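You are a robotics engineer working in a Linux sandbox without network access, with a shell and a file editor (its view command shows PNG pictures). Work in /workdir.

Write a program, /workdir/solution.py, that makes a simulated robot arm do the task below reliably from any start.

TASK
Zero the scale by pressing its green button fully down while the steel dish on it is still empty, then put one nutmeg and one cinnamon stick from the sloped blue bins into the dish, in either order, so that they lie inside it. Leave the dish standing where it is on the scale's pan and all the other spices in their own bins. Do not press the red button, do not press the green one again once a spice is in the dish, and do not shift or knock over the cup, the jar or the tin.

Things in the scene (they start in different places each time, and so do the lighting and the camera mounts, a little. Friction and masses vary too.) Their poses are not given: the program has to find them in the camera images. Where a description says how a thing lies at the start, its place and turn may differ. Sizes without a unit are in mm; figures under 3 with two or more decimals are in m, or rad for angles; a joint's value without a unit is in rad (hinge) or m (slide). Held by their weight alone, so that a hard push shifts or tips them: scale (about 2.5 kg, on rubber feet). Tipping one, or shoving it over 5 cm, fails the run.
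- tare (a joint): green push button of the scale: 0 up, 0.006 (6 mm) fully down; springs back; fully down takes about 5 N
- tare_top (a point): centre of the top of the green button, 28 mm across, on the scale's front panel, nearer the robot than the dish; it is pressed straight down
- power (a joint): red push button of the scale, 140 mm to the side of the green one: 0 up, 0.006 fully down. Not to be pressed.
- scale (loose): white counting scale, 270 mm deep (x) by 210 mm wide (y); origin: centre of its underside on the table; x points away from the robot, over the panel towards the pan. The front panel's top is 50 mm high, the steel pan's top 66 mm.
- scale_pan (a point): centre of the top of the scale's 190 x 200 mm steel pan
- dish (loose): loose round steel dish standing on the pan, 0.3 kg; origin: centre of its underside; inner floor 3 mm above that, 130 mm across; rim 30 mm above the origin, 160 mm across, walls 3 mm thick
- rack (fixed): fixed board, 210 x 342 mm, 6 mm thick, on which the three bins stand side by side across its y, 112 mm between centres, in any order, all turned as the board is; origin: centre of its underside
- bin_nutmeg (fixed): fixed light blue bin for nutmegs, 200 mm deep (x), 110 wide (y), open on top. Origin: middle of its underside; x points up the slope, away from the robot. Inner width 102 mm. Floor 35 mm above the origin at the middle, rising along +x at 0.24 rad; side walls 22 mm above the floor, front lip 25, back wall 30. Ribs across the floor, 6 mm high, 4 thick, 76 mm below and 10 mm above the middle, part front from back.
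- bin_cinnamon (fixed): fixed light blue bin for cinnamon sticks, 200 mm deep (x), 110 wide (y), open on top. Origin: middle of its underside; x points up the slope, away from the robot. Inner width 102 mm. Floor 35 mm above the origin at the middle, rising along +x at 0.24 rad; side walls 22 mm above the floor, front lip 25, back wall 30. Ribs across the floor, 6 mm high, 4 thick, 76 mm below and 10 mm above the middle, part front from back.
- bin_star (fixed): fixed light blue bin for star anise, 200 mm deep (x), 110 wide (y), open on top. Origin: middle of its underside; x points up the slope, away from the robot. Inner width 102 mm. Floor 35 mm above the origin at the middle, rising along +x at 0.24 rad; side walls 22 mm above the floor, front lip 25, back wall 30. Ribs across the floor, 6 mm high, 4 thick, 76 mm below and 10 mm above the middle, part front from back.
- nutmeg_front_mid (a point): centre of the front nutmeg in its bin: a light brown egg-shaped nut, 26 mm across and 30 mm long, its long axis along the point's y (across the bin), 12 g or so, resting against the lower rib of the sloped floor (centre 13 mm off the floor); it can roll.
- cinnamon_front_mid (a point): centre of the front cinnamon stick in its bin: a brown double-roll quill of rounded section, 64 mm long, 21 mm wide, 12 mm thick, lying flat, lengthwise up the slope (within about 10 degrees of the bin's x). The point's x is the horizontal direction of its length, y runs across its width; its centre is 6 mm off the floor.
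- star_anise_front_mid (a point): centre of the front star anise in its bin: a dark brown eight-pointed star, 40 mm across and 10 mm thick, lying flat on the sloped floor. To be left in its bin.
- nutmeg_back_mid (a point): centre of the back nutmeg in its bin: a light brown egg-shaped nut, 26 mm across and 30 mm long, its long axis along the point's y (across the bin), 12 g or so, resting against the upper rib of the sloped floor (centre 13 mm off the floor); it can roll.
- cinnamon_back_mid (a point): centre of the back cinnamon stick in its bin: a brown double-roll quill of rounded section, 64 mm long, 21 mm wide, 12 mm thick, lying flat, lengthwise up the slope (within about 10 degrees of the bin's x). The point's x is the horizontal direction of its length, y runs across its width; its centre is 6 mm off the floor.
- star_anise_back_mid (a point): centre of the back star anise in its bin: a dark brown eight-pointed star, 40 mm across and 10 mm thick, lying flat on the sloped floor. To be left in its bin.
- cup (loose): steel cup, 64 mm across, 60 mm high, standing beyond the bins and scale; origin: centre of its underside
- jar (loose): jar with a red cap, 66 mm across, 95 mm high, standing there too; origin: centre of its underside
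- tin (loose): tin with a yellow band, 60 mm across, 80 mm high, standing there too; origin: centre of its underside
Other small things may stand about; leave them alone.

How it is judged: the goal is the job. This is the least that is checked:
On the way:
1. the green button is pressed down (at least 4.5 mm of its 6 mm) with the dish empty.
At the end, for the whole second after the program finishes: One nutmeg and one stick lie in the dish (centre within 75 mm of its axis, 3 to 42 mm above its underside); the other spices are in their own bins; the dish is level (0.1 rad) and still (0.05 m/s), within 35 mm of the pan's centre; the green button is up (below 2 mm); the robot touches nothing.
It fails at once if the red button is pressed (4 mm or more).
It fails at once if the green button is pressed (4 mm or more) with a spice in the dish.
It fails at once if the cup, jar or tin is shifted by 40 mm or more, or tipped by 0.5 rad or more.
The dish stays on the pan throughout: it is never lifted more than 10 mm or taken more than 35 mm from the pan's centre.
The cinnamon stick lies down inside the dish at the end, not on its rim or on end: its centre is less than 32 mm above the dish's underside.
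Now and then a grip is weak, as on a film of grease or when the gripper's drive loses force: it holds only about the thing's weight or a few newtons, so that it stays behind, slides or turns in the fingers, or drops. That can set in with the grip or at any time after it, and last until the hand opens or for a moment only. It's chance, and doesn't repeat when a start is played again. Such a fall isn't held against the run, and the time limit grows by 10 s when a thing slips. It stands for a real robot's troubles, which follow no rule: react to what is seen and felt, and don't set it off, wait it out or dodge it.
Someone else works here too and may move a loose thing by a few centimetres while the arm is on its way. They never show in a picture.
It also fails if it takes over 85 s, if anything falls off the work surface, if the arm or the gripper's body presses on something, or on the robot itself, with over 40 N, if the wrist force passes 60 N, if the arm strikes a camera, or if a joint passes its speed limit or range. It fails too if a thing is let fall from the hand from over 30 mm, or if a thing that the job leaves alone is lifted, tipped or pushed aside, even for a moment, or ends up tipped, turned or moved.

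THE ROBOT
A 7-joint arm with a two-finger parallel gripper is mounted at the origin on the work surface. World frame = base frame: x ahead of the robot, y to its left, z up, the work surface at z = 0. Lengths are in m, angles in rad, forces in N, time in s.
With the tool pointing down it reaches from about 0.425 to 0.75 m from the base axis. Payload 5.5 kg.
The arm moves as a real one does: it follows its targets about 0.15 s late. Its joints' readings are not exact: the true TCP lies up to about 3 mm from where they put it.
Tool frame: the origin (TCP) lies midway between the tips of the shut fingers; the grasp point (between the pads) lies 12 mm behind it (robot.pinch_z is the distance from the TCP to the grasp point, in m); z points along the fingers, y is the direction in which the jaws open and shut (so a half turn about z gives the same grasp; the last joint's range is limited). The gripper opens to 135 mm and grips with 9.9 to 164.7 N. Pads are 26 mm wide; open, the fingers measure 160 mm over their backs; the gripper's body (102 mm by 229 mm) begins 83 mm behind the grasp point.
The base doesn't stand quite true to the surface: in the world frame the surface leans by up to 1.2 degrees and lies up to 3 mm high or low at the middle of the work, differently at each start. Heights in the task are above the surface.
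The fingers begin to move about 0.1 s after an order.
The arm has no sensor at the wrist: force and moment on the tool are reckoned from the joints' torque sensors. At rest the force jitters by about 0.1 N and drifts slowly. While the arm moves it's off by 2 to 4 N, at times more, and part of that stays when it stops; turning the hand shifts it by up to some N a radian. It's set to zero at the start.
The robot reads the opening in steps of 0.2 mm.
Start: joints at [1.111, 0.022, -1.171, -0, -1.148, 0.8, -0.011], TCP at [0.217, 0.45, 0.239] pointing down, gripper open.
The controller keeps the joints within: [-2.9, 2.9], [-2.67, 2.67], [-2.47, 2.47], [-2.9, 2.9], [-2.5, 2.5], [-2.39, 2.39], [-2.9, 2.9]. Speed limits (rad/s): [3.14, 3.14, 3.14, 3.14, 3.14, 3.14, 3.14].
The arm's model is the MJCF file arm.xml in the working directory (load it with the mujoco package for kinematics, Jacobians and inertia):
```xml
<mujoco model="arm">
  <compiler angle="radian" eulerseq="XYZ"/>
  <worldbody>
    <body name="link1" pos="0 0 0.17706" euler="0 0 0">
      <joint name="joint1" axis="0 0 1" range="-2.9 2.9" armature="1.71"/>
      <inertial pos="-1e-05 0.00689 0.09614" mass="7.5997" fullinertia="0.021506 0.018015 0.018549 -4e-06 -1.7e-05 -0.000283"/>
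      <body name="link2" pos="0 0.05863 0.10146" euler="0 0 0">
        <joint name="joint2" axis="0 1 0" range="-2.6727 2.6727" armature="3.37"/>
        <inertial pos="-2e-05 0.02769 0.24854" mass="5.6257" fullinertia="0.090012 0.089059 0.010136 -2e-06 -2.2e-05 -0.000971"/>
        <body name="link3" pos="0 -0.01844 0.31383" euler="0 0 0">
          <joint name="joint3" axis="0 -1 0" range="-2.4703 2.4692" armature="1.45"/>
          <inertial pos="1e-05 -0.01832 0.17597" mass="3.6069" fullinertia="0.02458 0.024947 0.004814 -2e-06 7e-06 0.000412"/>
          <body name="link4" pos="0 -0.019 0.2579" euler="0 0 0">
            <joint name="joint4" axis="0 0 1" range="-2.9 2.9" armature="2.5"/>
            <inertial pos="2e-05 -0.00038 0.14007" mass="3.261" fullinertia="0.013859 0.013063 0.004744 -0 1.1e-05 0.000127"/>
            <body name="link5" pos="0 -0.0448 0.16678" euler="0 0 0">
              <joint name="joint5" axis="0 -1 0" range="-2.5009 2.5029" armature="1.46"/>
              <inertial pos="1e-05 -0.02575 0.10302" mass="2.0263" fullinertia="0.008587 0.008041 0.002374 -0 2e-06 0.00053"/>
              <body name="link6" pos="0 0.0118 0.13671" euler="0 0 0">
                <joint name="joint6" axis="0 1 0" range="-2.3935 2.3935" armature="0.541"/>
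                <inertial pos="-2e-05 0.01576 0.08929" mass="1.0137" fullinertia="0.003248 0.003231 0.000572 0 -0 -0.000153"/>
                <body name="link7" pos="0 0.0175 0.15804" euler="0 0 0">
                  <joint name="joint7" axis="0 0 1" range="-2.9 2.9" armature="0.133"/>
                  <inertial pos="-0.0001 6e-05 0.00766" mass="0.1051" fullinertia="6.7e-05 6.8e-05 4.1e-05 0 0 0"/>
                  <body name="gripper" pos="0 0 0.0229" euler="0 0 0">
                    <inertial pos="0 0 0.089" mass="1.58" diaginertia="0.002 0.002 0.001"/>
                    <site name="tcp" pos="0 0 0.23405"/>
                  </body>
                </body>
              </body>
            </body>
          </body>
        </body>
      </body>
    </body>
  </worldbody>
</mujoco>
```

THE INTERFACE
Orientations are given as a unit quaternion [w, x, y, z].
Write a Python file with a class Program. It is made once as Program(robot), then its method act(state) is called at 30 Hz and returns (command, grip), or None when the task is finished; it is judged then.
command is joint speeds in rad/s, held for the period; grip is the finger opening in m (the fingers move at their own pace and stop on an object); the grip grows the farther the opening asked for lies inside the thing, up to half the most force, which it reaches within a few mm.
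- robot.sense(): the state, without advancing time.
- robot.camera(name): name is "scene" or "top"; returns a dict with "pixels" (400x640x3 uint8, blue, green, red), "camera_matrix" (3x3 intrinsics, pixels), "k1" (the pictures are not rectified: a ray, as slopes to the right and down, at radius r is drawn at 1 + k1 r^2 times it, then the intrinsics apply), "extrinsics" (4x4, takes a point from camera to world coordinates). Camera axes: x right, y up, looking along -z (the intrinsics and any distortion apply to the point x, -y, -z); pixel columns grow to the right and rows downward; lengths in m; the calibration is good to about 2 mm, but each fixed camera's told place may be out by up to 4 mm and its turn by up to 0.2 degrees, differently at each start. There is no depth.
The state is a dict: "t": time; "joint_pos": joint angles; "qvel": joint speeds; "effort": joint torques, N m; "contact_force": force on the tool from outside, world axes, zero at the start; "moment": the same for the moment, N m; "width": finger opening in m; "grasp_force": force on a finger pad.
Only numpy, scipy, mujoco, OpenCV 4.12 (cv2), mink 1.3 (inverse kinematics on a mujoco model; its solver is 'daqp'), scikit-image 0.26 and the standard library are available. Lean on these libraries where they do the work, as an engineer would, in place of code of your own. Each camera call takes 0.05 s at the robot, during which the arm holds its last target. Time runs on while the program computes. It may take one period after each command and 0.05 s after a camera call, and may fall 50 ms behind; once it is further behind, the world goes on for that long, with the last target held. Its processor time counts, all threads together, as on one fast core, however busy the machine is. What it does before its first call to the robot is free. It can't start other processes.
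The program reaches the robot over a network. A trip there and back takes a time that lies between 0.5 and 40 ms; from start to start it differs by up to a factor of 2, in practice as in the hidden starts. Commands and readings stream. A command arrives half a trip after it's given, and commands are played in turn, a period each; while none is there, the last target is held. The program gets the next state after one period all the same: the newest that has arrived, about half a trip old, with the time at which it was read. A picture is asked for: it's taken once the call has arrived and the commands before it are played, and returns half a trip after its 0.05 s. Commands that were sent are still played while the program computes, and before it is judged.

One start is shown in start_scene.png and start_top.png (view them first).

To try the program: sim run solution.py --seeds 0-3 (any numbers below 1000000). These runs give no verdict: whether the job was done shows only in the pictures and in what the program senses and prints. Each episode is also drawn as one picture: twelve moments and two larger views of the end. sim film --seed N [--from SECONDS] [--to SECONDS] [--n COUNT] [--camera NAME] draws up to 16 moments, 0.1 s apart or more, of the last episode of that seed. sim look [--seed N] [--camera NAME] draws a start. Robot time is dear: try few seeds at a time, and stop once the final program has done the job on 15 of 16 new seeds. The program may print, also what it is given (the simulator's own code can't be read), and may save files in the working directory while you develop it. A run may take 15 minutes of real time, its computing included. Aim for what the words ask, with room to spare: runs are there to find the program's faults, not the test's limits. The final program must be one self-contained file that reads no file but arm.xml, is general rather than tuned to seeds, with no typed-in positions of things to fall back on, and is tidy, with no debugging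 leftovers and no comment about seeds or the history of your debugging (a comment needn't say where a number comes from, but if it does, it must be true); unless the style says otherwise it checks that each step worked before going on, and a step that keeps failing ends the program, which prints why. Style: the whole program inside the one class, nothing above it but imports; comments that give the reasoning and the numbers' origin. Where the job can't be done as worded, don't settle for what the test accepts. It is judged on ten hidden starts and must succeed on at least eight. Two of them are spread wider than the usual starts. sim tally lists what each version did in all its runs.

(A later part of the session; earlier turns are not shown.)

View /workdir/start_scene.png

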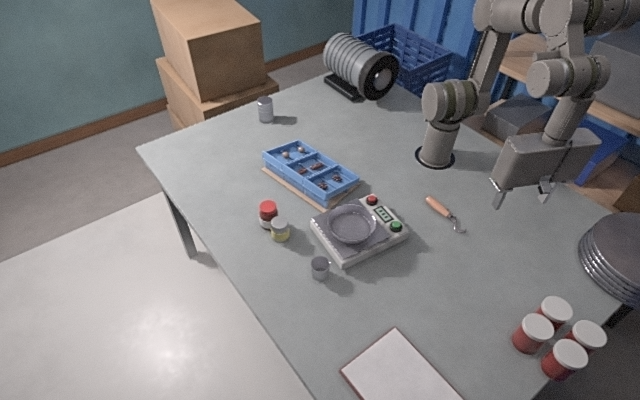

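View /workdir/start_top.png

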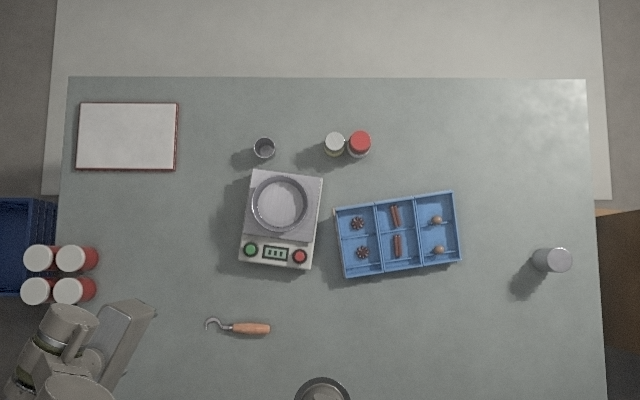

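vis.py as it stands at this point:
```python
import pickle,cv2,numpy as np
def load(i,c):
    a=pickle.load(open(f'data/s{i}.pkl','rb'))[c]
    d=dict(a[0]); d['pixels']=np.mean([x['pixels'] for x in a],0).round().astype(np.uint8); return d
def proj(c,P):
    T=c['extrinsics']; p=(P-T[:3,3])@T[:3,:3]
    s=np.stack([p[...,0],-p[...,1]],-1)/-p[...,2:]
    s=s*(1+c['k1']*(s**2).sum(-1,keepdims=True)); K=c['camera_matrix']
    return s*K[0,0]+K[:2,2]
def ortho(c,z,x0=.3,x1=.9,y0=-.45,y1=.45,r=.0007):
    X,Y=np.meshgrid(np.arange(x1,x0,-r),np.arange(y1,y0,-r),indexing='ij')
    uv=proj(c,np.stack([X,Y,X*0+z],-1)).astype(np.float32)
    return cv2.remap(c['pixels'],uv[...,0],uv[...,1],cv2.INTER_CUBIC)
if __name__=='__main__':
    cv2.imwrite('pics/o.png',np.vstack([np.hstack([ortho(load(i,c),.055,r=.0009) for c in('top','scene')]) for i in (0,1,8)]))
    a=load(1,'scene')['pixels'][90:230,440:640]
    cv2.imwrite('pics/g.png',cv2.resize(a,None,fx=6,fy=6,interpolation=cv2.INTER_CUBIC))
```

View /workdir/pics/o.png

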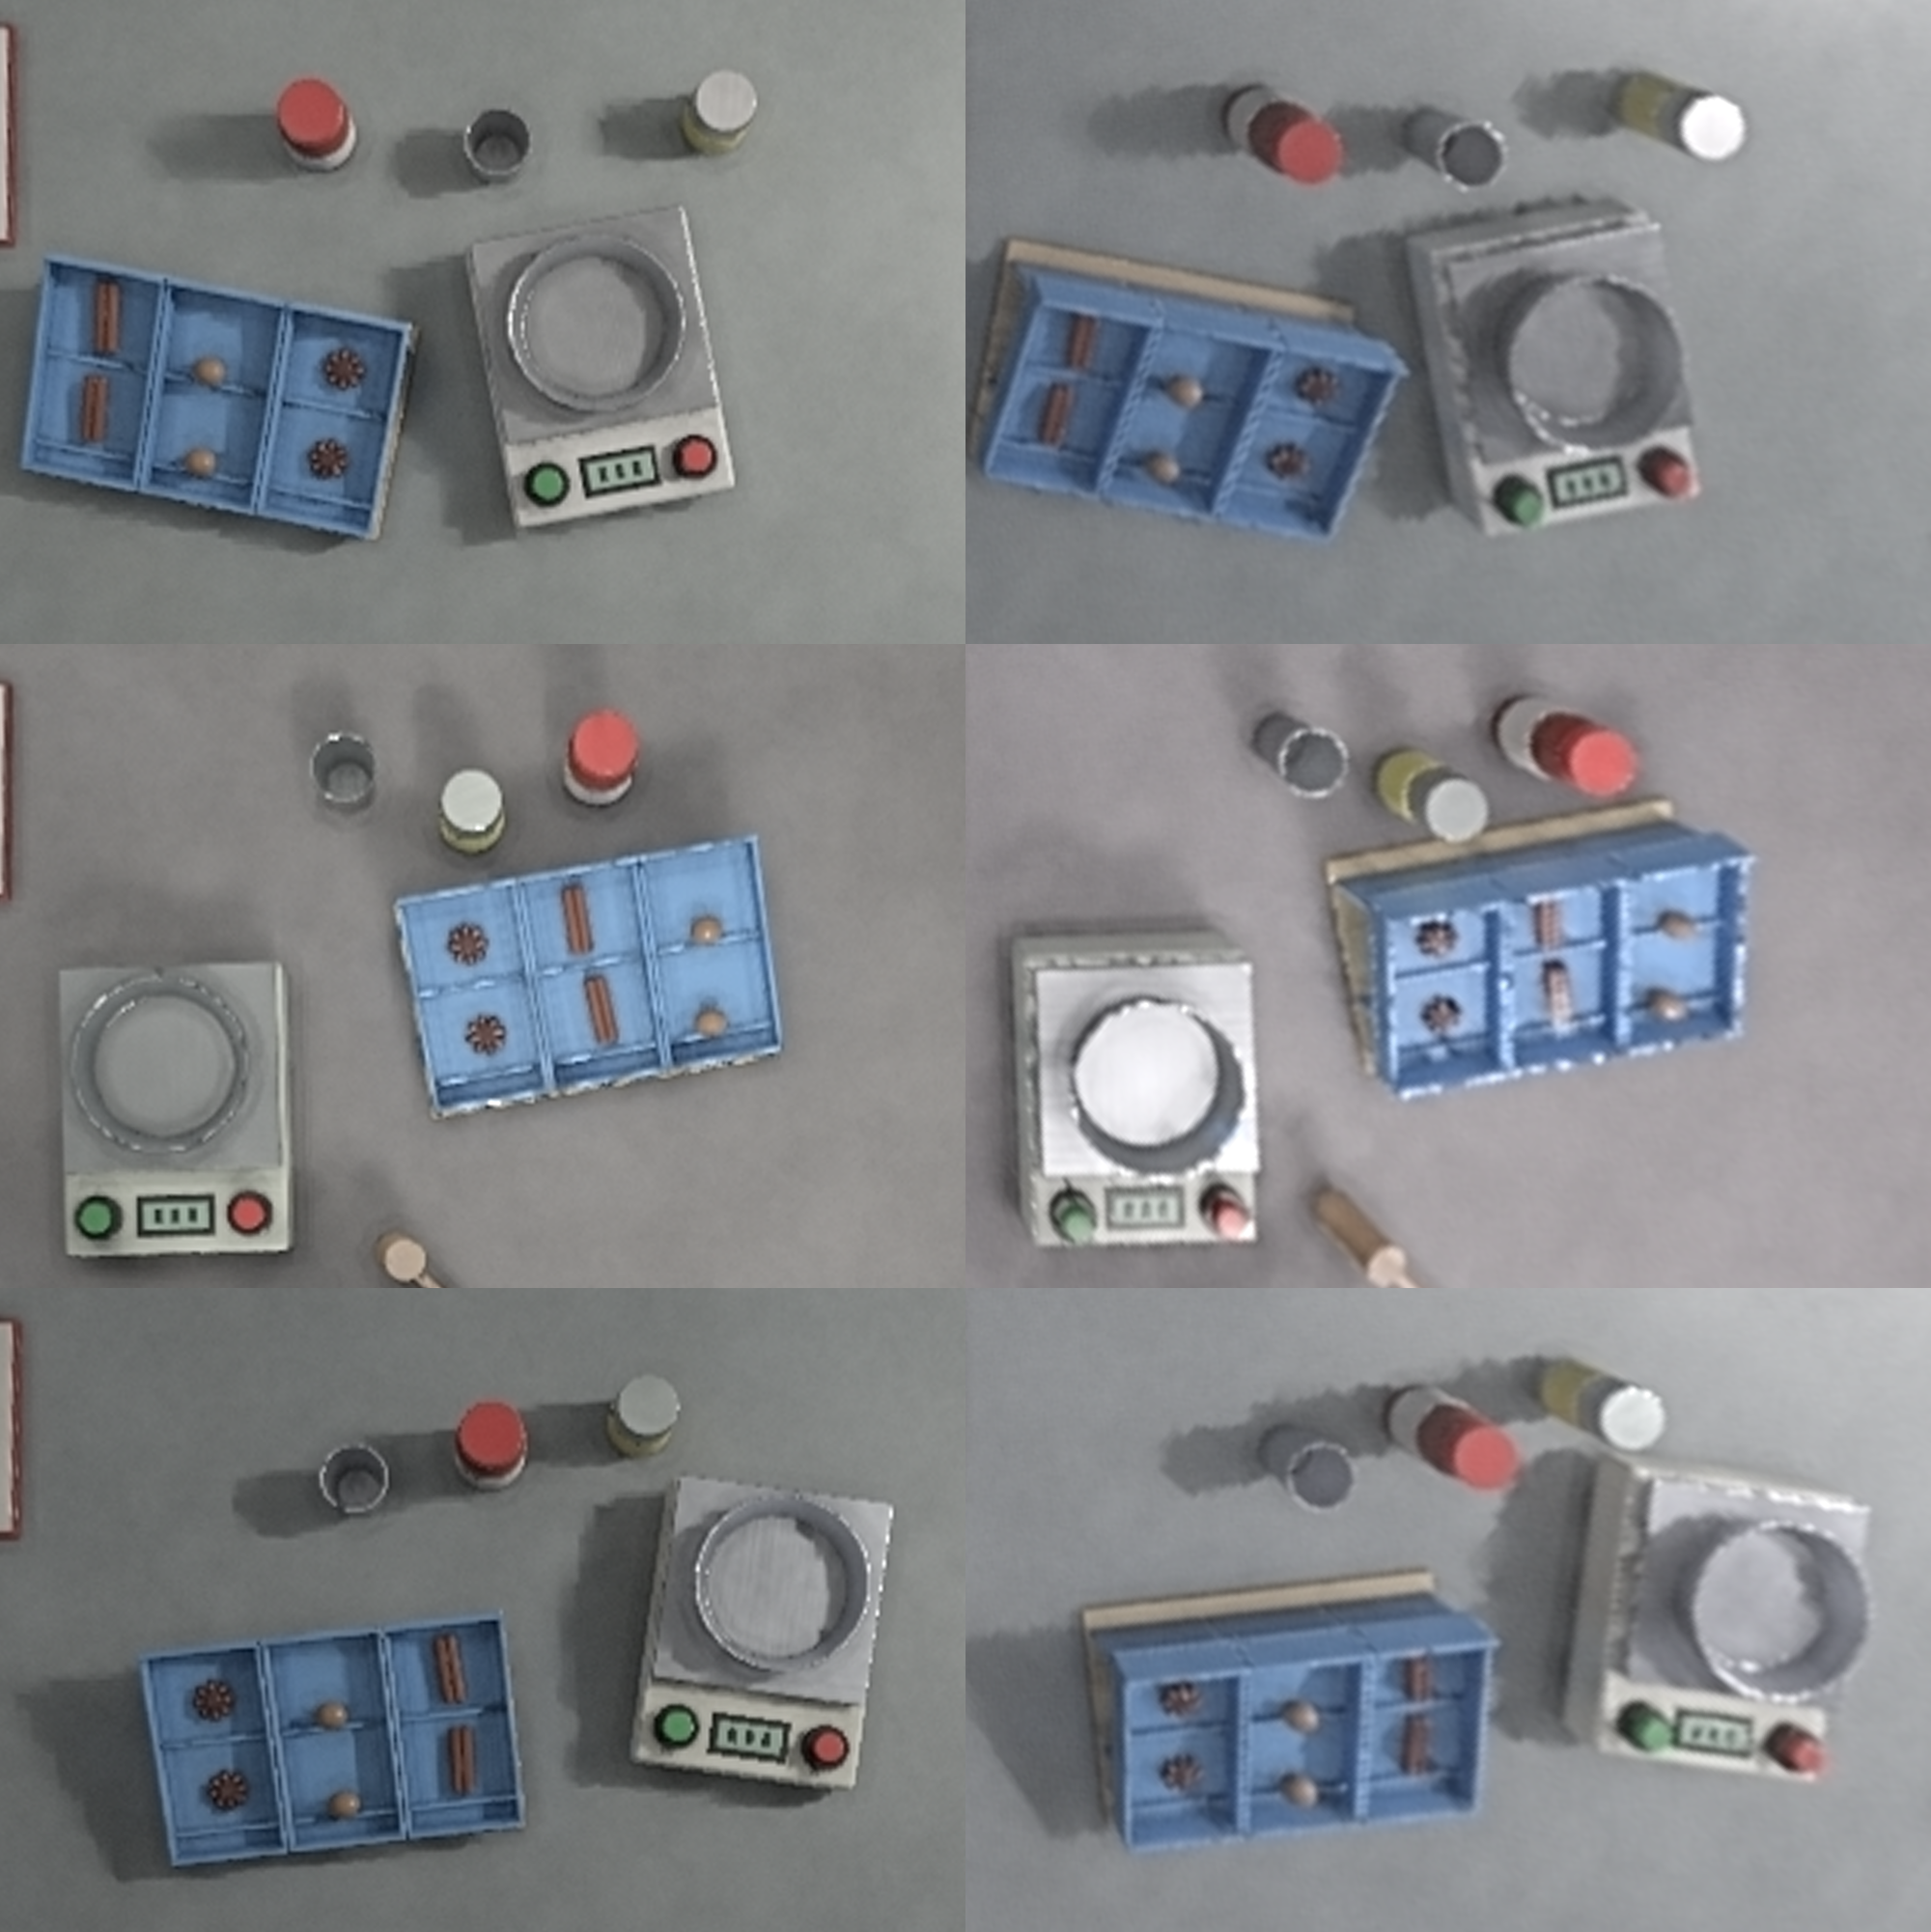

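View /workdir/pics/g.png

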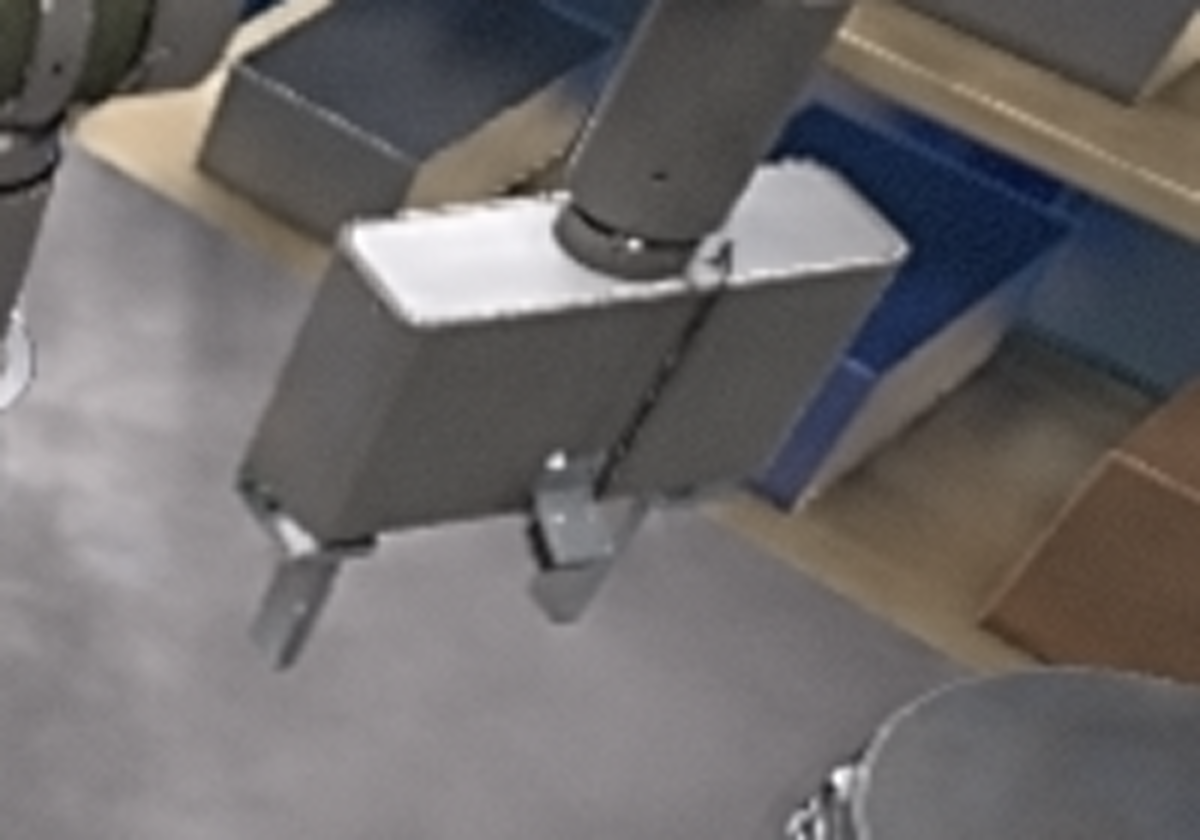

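```bash
cd /workdir; cat > a.py <<'E'
from vis import *
def back(c,uv,z):
    K=c['camera_matrix'];d=(np.array(uv)-K[:2,2])/K[0,0];s=d.copy()
    for _ in range(5): s=d/(1+c['k1']*(s**2).sum())
    T=c['extrinsics'];r=T[:3,:3]@[s[0],-s[1],-1];return T[:3,3]+r*(z-T[2,3])/r[2]
rows=[]
for i in range(12):
    out={};row=[]
    for n in('top','scene'):
        c=load(i,n);o=ortho(c,.064,r=.001).astype(np.float32)
        b,g,r=cv2.split(o);s=b+g+r+1
        gr=(g-np.maximum(r,b))/s; red=(r-np.maximum(g,b))/s; br=(r-b)/s
        k=cv2.GaussianBlur(gr,(0,0),6);p=np.unravel_index(k.argmax(),k.shape)
        m=(gr>k.max()*.5);N,L,st,ce=cv2.connectedComponentsWithStats(m.astype(np.uint8));l=L[p]
        out[n]=np.array([.9-ce[l][1]*.001,.45-ce[l][0]*.001])
        print(i,n,out[n].round(4),st[l,4],o[p],k.max().round(3),np.median(o.reshape(-1,3),0),end=' | ')
        row.append(np.clip(np.dstack([128-br*500,128+gr*800,128+br*500]),0,255))
    print(((out['top']-out['scene'])*1000).round(1))
    if i in(1,5,8,9):rows.append(np.hstack(row))
cv2.imwrite('pics/o.png',np.vstack(rows).astype(np.uint8))
E
python a.py
```

View /workdir/pics/o.png

```text
0 top [ 0.4487 -0.0589] 1113 [102. 134.  98.] 0.116 [130. 131. 128.] | 0 scene [ 0.4353 -0.0627] 1044 [119. 141. 113.] 0.06 [140. 134. 132.] | [13.3  3.9]
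1 top [0.3655 0.3581] 1181 [100. 131.  95.] 0.126 [133. 134. 134.] | 1 scene [0.3716 0.3518] 751 [ 96. 120.  94.] 0.06 [157. 153. 156.] | [-6.   6.3]
2 top [ 0.5093 -0.0795] 1118 [ 83. 120.  77.] 0.109 [108. 108. 106.] | 2 scene [ 0.5064 -0.071 ] 1111 [53. 71. 52.] 0.082 [145. 142. 144.] | [ 2.9 -8.5]
3 top [0.5332 0.3223] 1145 [ 86. 114.  84.] 0.137 [131. 130. 126.] | 3 scene [0.5353 0.3266] 987 [50. 74. 47.] 0.114 [155. 151. 151.] | [-2.1 -4.2]
4 top [ 0.4812 -0.1497] 1125 [ 96. 136.  90.] 0.107 [122. 122. 118.] | 4 scene [ 0.4779 -0.1578] 1188 [125. 147. 120.] 0.054 [142. 137. 137.] | [3.3 8.1]
5 top [0.5524 0.2799] 1184 [ 90. 116.  86.] 0.13 [116. 116. 113.] | 5 scene [0.55   0.2768] 967 [111. 141. 106.] 0.078 [158. 154. 156.] | [2.4 3.1]
6 top [ 0.4626 -0.1237] 1080 [ 86. 122.  81.] 0.099 [111. 112. 111.] | 6 scene [ 0.4654 -0.1266] 1279 [123. 153. 117.] 0.071 [144. 142. 143.] | [-2.7  2.9]
7 top [0.5392 0.2974] 1140 [ 90. 114.  85.] 0.13 [131. 128. 127.] | 7 scene [0.5335 0.2964] 1022 [108. 141. 101.] 0.081 [142. 136. 138.] | [5.7 1. ]
8 top [ 0.4912 -0.1784] 1106 [47. 67. 45.] 0.143 [111. 111. 107.] | 8 scene [ 0.493  -0.1815] 1452 [ 99. 123.  92.] 0.07 [150. 145. 142.] | [-1.8  3. ]
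9 top [0.4605 0.2941] 1107 [105. 138. 102.] 0.13 [125. 129. 128.] | 9 scene [0.4558 0.2982] 1067 [134. 171. 127.] 0.088 [176. 172. 172.] | [ 4.7 -4.1]
10 top [ 0.466  -0.1561] 1069 [ 85. 118.  80.] 0.09 [112. 110. 108.] | 10 scene [ 0.4671 -0.154 ] 944 [140. 160. 134.] 0.045 [155. 148. 148.] | [-1.1 -2.1]
11 top [ 0.4014 -0.1373] 1115 [ 97. 125.  95.] 0.121 [130. 134. 131.] | 11 scene [ 0.4072 -0.1361] 1088 [48. 64. 45.] 0.084 [158. 155. 157.] | [-5.8 -1.3]
```

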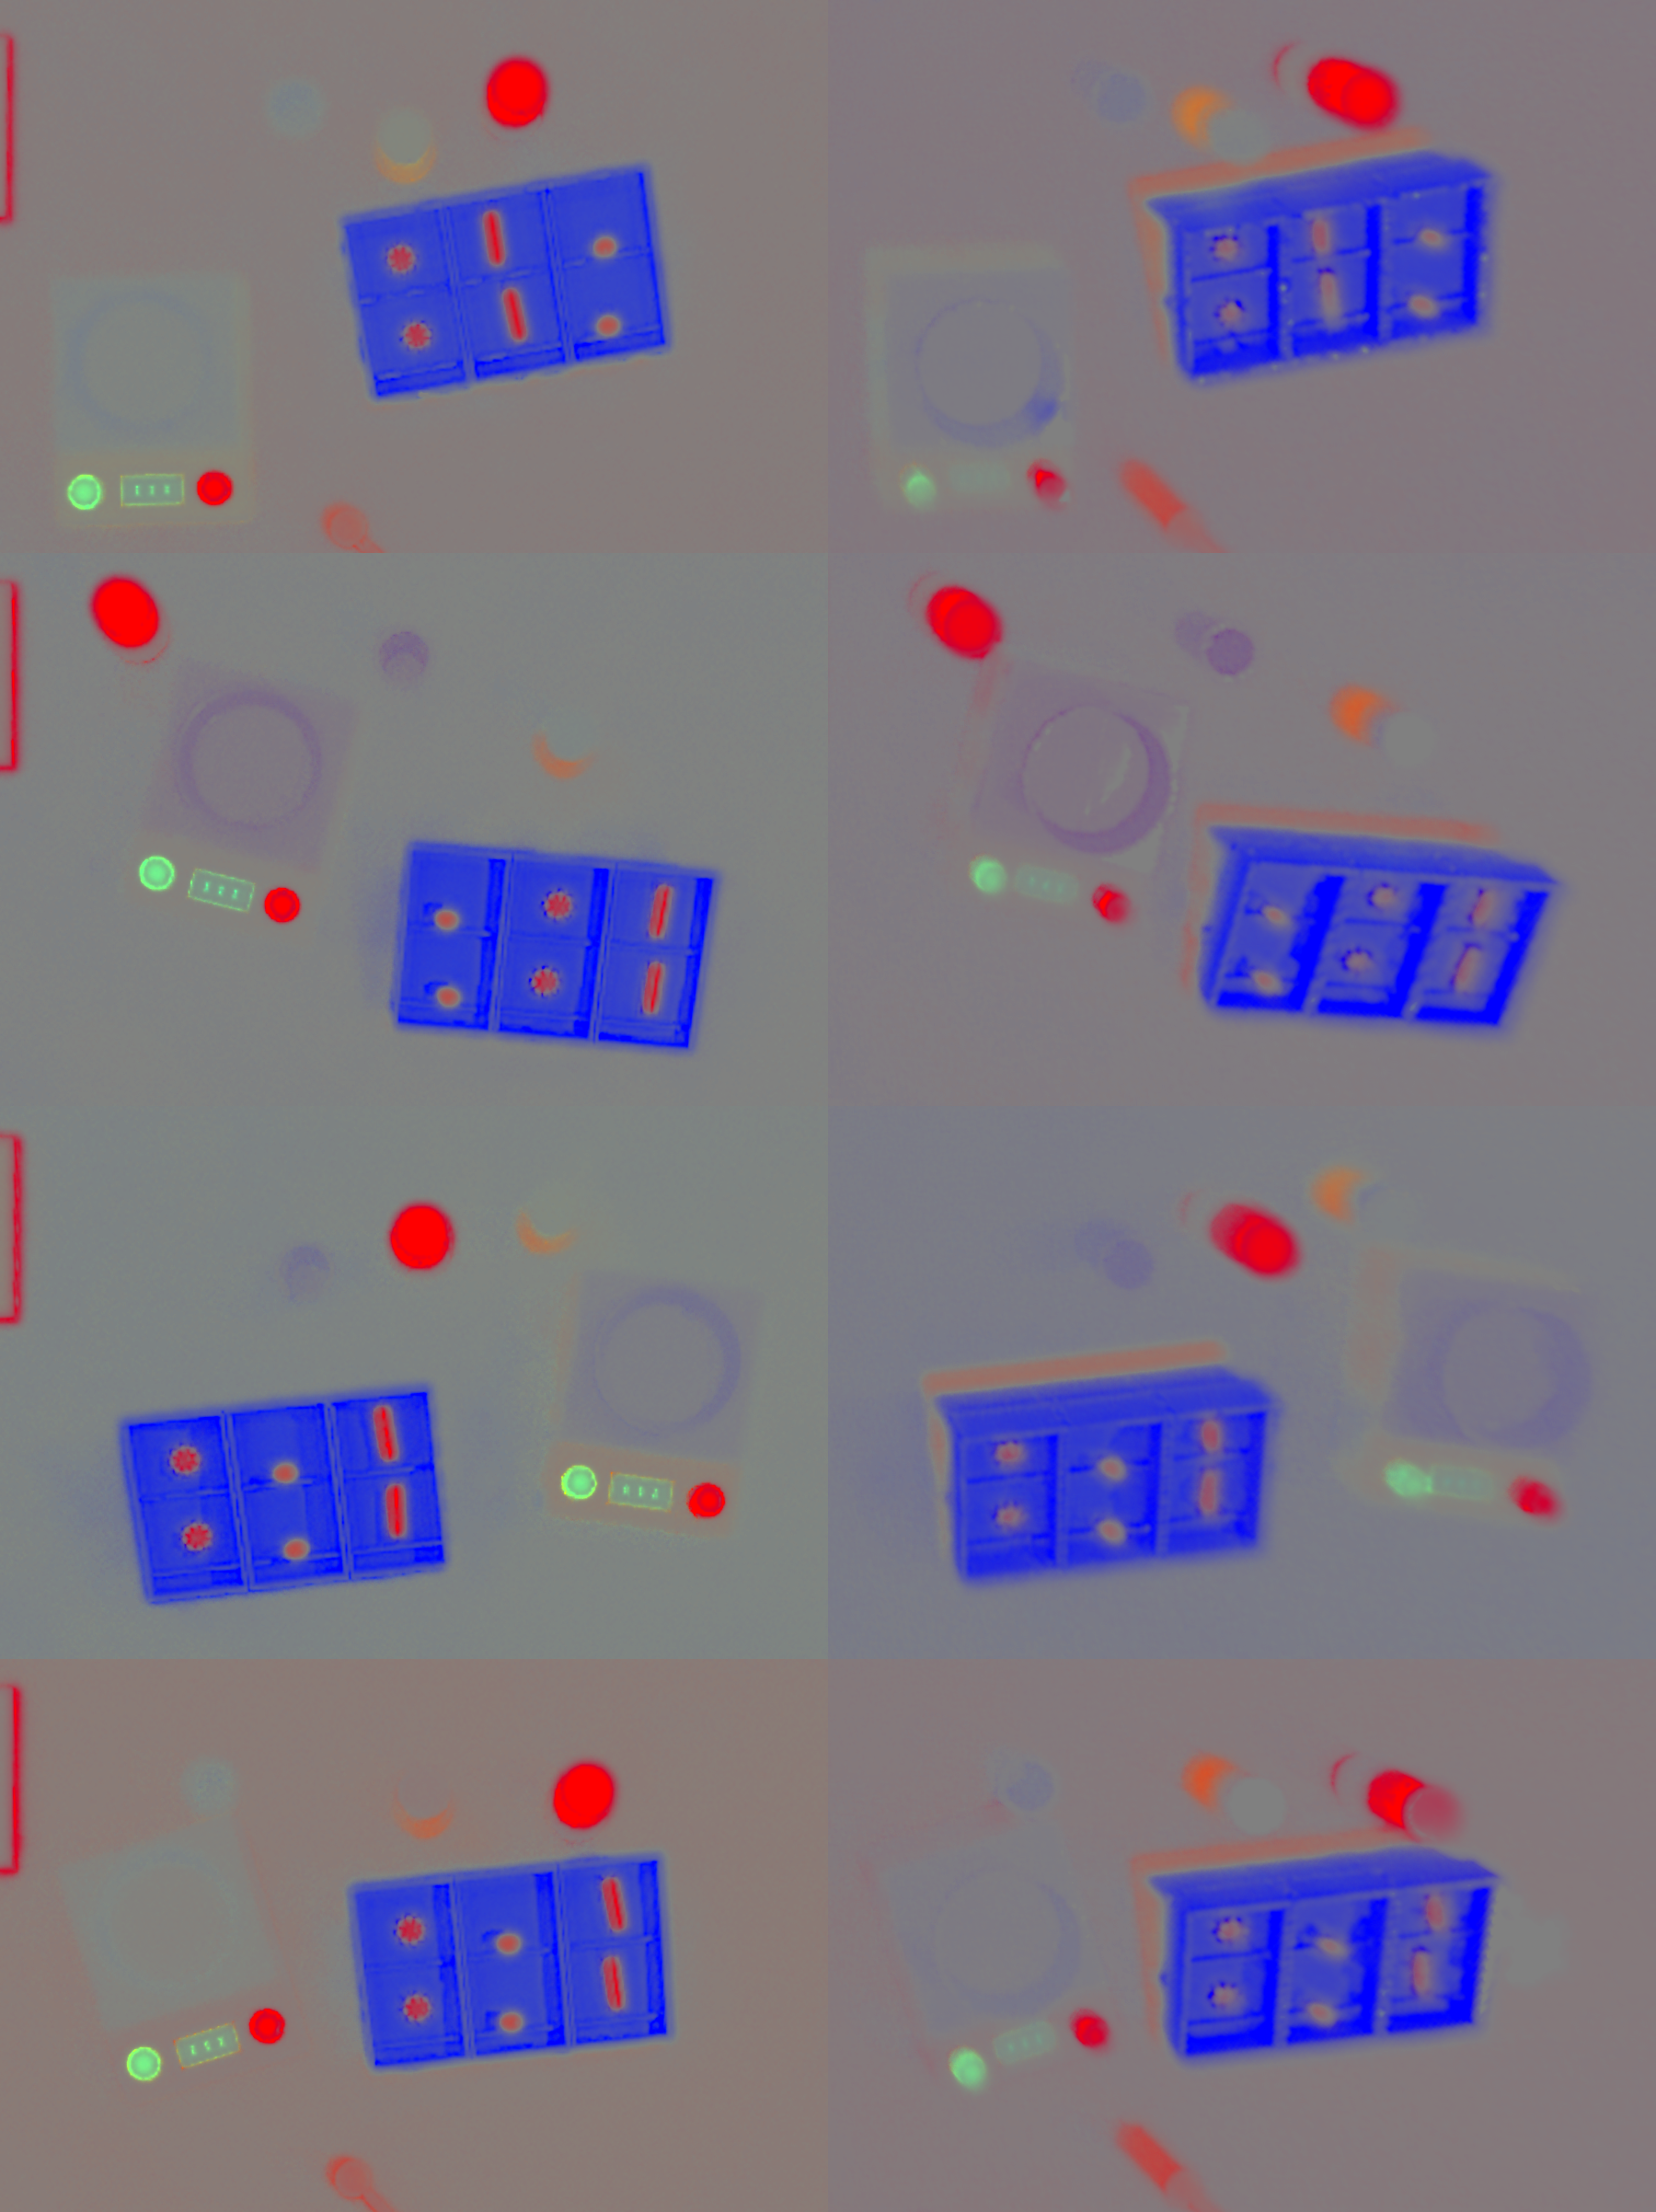

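```bash
cd /workdir; cat > solution.py <<'E'
import cv2
import mink
import mujoco
import numpy as np
from scipy.optimize import least_squares
from scipy.spatial.transform import Rotation, Slerp


class Program:
    DT = 1 / 30
    SLOPE = 0.24
    FLOOR = 0.041
    BUTTON_Z = 0.064
    PAN_Z = 0.066
    TRAVEL_Z = 0.14

    def __init__(self, robot):
        model = mujoco.MjModel.from_xml_path("arm.xml")
        self.target = mink.Configuration(model)
        self.measured = mink.Configuration(model)
        self.tool_task = mink.FrameTask("tcp", "site", 1.0, 0.5, lm_damping=1e-3)
        self.posture_task = mink.PostureTask(model, [0, 2e-3, 2e-3, 2e-2, 2e-3, 2e-3, 0])
        self.limits = [mink.ConfigurationLimit(model, min_distance_from_limits=0.03)]
        self.robot = robot
        self.state = None
        self.grip = 0.0
        self.steps = self.job()

    def act(self, state):
        self.state = state
        try:
            return next(self.steps), self.grip
        except StopIteration:
            return None

    @staticmethod
    def tool_pose(configuration):
        pose = configuration.get_transform_frame_to_world("tcp", "site")
        return pose.translation().copy(), pose.rotation().as_matrix()

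    def tcp(self):
        self.measured.update(self.state["joint_pos"])
        return self.tool_pose(self.measured)[0]

    def step_to(self, position, turn):
        before = self.target.q.copy()
        self.tool_task.set_target(mink.SE3.from_rotation_and_translation(mink.SO3.from_matrix(turn), position))
        for _ in range(2):
            speed = mink.solve_ik(self.target, [self.tool_task, self.posture_task], self.DT, "daqp", 1e-6, limits=self.limits)
            self.target.integrate_inplace(speed, self.DT)
        speed = (self.target.q - before) / self.DT
        speed /= max(1.0, np.abs(speed).max() / 2.4)
        self.target.update(before + speed * self.DT)
        return speed

    def wait(self, seconds):
        for _ in range(round(seconds / self.DT)):
            yield np.zeros(7)

    def move(self, goal, turn=None, speed=0.4):
        start, start_turn = self.tool_pose(self.target)
        turns = Rotation.from_matrix([start_turn, start_turn if turn is None else turn])
        angle = (turns[0].inv() * turns[1]).magnitude()
        length = np.linalg.norm(goal - start)
        duration = max(length / speed, np.sqrt(5.8 * length / 2.0), angle / 1.0, 0.2)
        count = int(np.ceil(duration / self.DT))
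        blend = Slerp([0, 1], turns)
        for s in np.arange(1, count + 1) / count:
            s = min(1.0, s ** 3 * (10 - 15 * s + 6 * s * s))
            yield self.step_to(start + s * (goal - start), blend(s).as_matrix())

    @staticmethod
    def hand_turn(heading, normal=(0, 0, 1)):
        z = -np.asarray(normal, float)
        x = -np.array([np.cos(heading), np.sin(heading), 0.0])
        x[2] = -(x @ z) / z[2]
        x /= np.linalg.norm(x)
        return np.column_stack([x, np.cross(z, x), z])
E
cat > ik.py <<'E'
from solution import *
import time
Program.job=lambda s:iter([])
q0=np.array([1.111, 0.022, -1.171, -0, -1.148, 0.8, -0.011])
for g in [(.36,0,.03),(.42,0,.03),(.42,0,.14),(.55,-.3,.03),(.7,.25,.14),(.75,.25,.01),(.8,.2,.01),(.3,0,.01)]:
  for tilt in (0,.24):
    p=Program(None);p.target.update(q0);p.posture_task.set_target(q0)
    R=p.hand_turn(0.2,(-np.sin(tilt),0,np.cos(tilt)));t=time.time()
    v=np.array(list(p.move(np.array(g),R)));t=(time.time()-t)/len(v)
    a,b=p.tool_pose(p.target)
    print(g,tilt,p.target.q.round(2),((a-g)*1000).round(2),np.abs(b-R).max().round(4),np.abs(v).max().round(2),len(v),round(t*1000,2))
E
python ik.py
cat > b.py <<'E'
from vis import *
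c=load(0,'top');o=ortho(c,.035,r=.001).astype(np.float32);b,g,r=cv2.split(o)
N,L,st,ce=cv2.connectedComponentsWithStats((r-b>5).astype(np.uint8))
for s,e in zip(st,ce):
    if s[4]>100:print(s,.9-e[1]*.001,.45-e[0]*.001)
E
python b.py
```

```text
(0.36, 0, 0.03) 0 [-0.02 -0.37 -1.94 -0.   -1.21  0.36 -0.22] [0.01 0.   0.01] 0.0 1.85 39 0.45
(0.36, 0, 0.03) 0.24 [-0.02 -0.74 -2.2   0.01 -1.3   0.15 -0.22] [0.02 0.   0.01] 0.0 1.95 39 0.42
(0.42, 0, 0.03) 0 [-0.01 -0.19 -1.79  0.   -1.13  0.4  -0.21] [ 0.01 -0.    0.01] 0.0 1.73 41 0.41
(0.42, 0, 0.03) 0.24 [-0.02 -0.53 -2.08  0.   -1.17  0.18 -0.21] [0.02 0.   0.01] 0.0 1.8 41 0.42
(0.42, 0, 0.14) 0 [-0.01 -0.22 -1.59 -0.   -1.21  0.56 -0.21] [ 0.01 -0.    0.  ] 0.0 1.87 38 0.44
(0.42, 0, 0.14) 0.24 [-0.02 -0.55 -1.86  0.   -1.25  0.35 -0.21] [0.01 0.   0.01] 0.0 1.94 38 0.43
(0.55, -0.3, 0.03) 0 [-0.51  0.4  -1.2   0.   -0.92  0.62 -0.71] [-0.  0.  0.] 0.0 1.86 64 0.42
(0.55, -0.3, 0.03) 0.24 [-0.63  0.15 -1.51  0.15 -0.94  0.35 -0.85] [0.02 0.02 0.01] 0.0002 2.12 64 0.42
(0.7, 0.25, 0.14) 0 [ 0.34  0.73 -0.59  0.   -0.71  1.1   0.14] [-0.03 -0.01 -0.01] 0.0001 1.21 40 0.43
(0.7, 0.25, 0.14) 0.24 [ 0.4   0.41 -1.01 -0.09 -0.84  0.66  0.2 ] [-0.   -0.01  0.  ] 0.0002 1.08 40 0.35
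(0.75, 0.25, 0.01) 0 [ 0.31  0.92 -0.58  0.   -0.62  1.02  0.11] [-0.03 -0.01 -0.  ] 0.0001 1.3 47 0.37
(0.75, 0.25, 0.01) 0.24 [ 0.37  0.61 -1.02 -0.09 -0.76  0.53  0.19] [-0.   -0.01  0.  ] 0.0002 0.98 47 0.41
(0.8, 0.2, 0.01) 0 [ 0.24  1.07 -0.39  0.   -0.49  1.19  0.04] [-0.06 -0.02 -0.01] 0.0001 1.38 51 0.38
(0.8, 0.2, 0.01) 0.24 [ 0.28  0.71 -0.9  -0.07 -0.7   0.6   0.09] [-0.01 -0.01  0.  ] 0.0001 1.05 51 0.33
(0.3, 0, 0.01) 0 [-0.02 -0.55 -2.1  -0.   -1.3   0.3  -0.22] [0.02 0.   0.01] 0.0 1.89 39 0.41
(0.3, 0, 0.01) 0.24 [-0.03 -0.96 -2.33  0.01 -1.46  0.07 -0.23] [0.03 0.   0.01] 0.0001 2.08 39 0.43
[     0      0    900    601 515085] 0.5979307454109516 -0.0025249308366580014
[   0    9   18  223 3446] 0.7808908879860709 0.44262710388856646
[ 248   58   84   87 5790] 0.7977131260794473 0.16015699481865286
[ 634   64   74   79 3458] 0.7929511278195489 -0.22256130711393868
[  84  261   21   63 1208] 0.6081192052980133 0.35616887417218546
[305 329  27  26 530] 0.5586471698113207 0.13191509433962267
[180 334  23  20 347] 0.5567723342939481 0.25903170028818445
[  72  350   21   58 1030] 0.521735922330097 0.3680640776699029
[ 475  378  211  110 8712] 0.4734802571166208 -0.14661719467401285
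[364 382  13  50 271] 0.4927380073800738 0.08076752767527678
[291 415  27  23 491] 0.4738004073319756 0.14610590631364562
[171 420  23  20 366] 0.47076775956284156 0.2678360655737705
```

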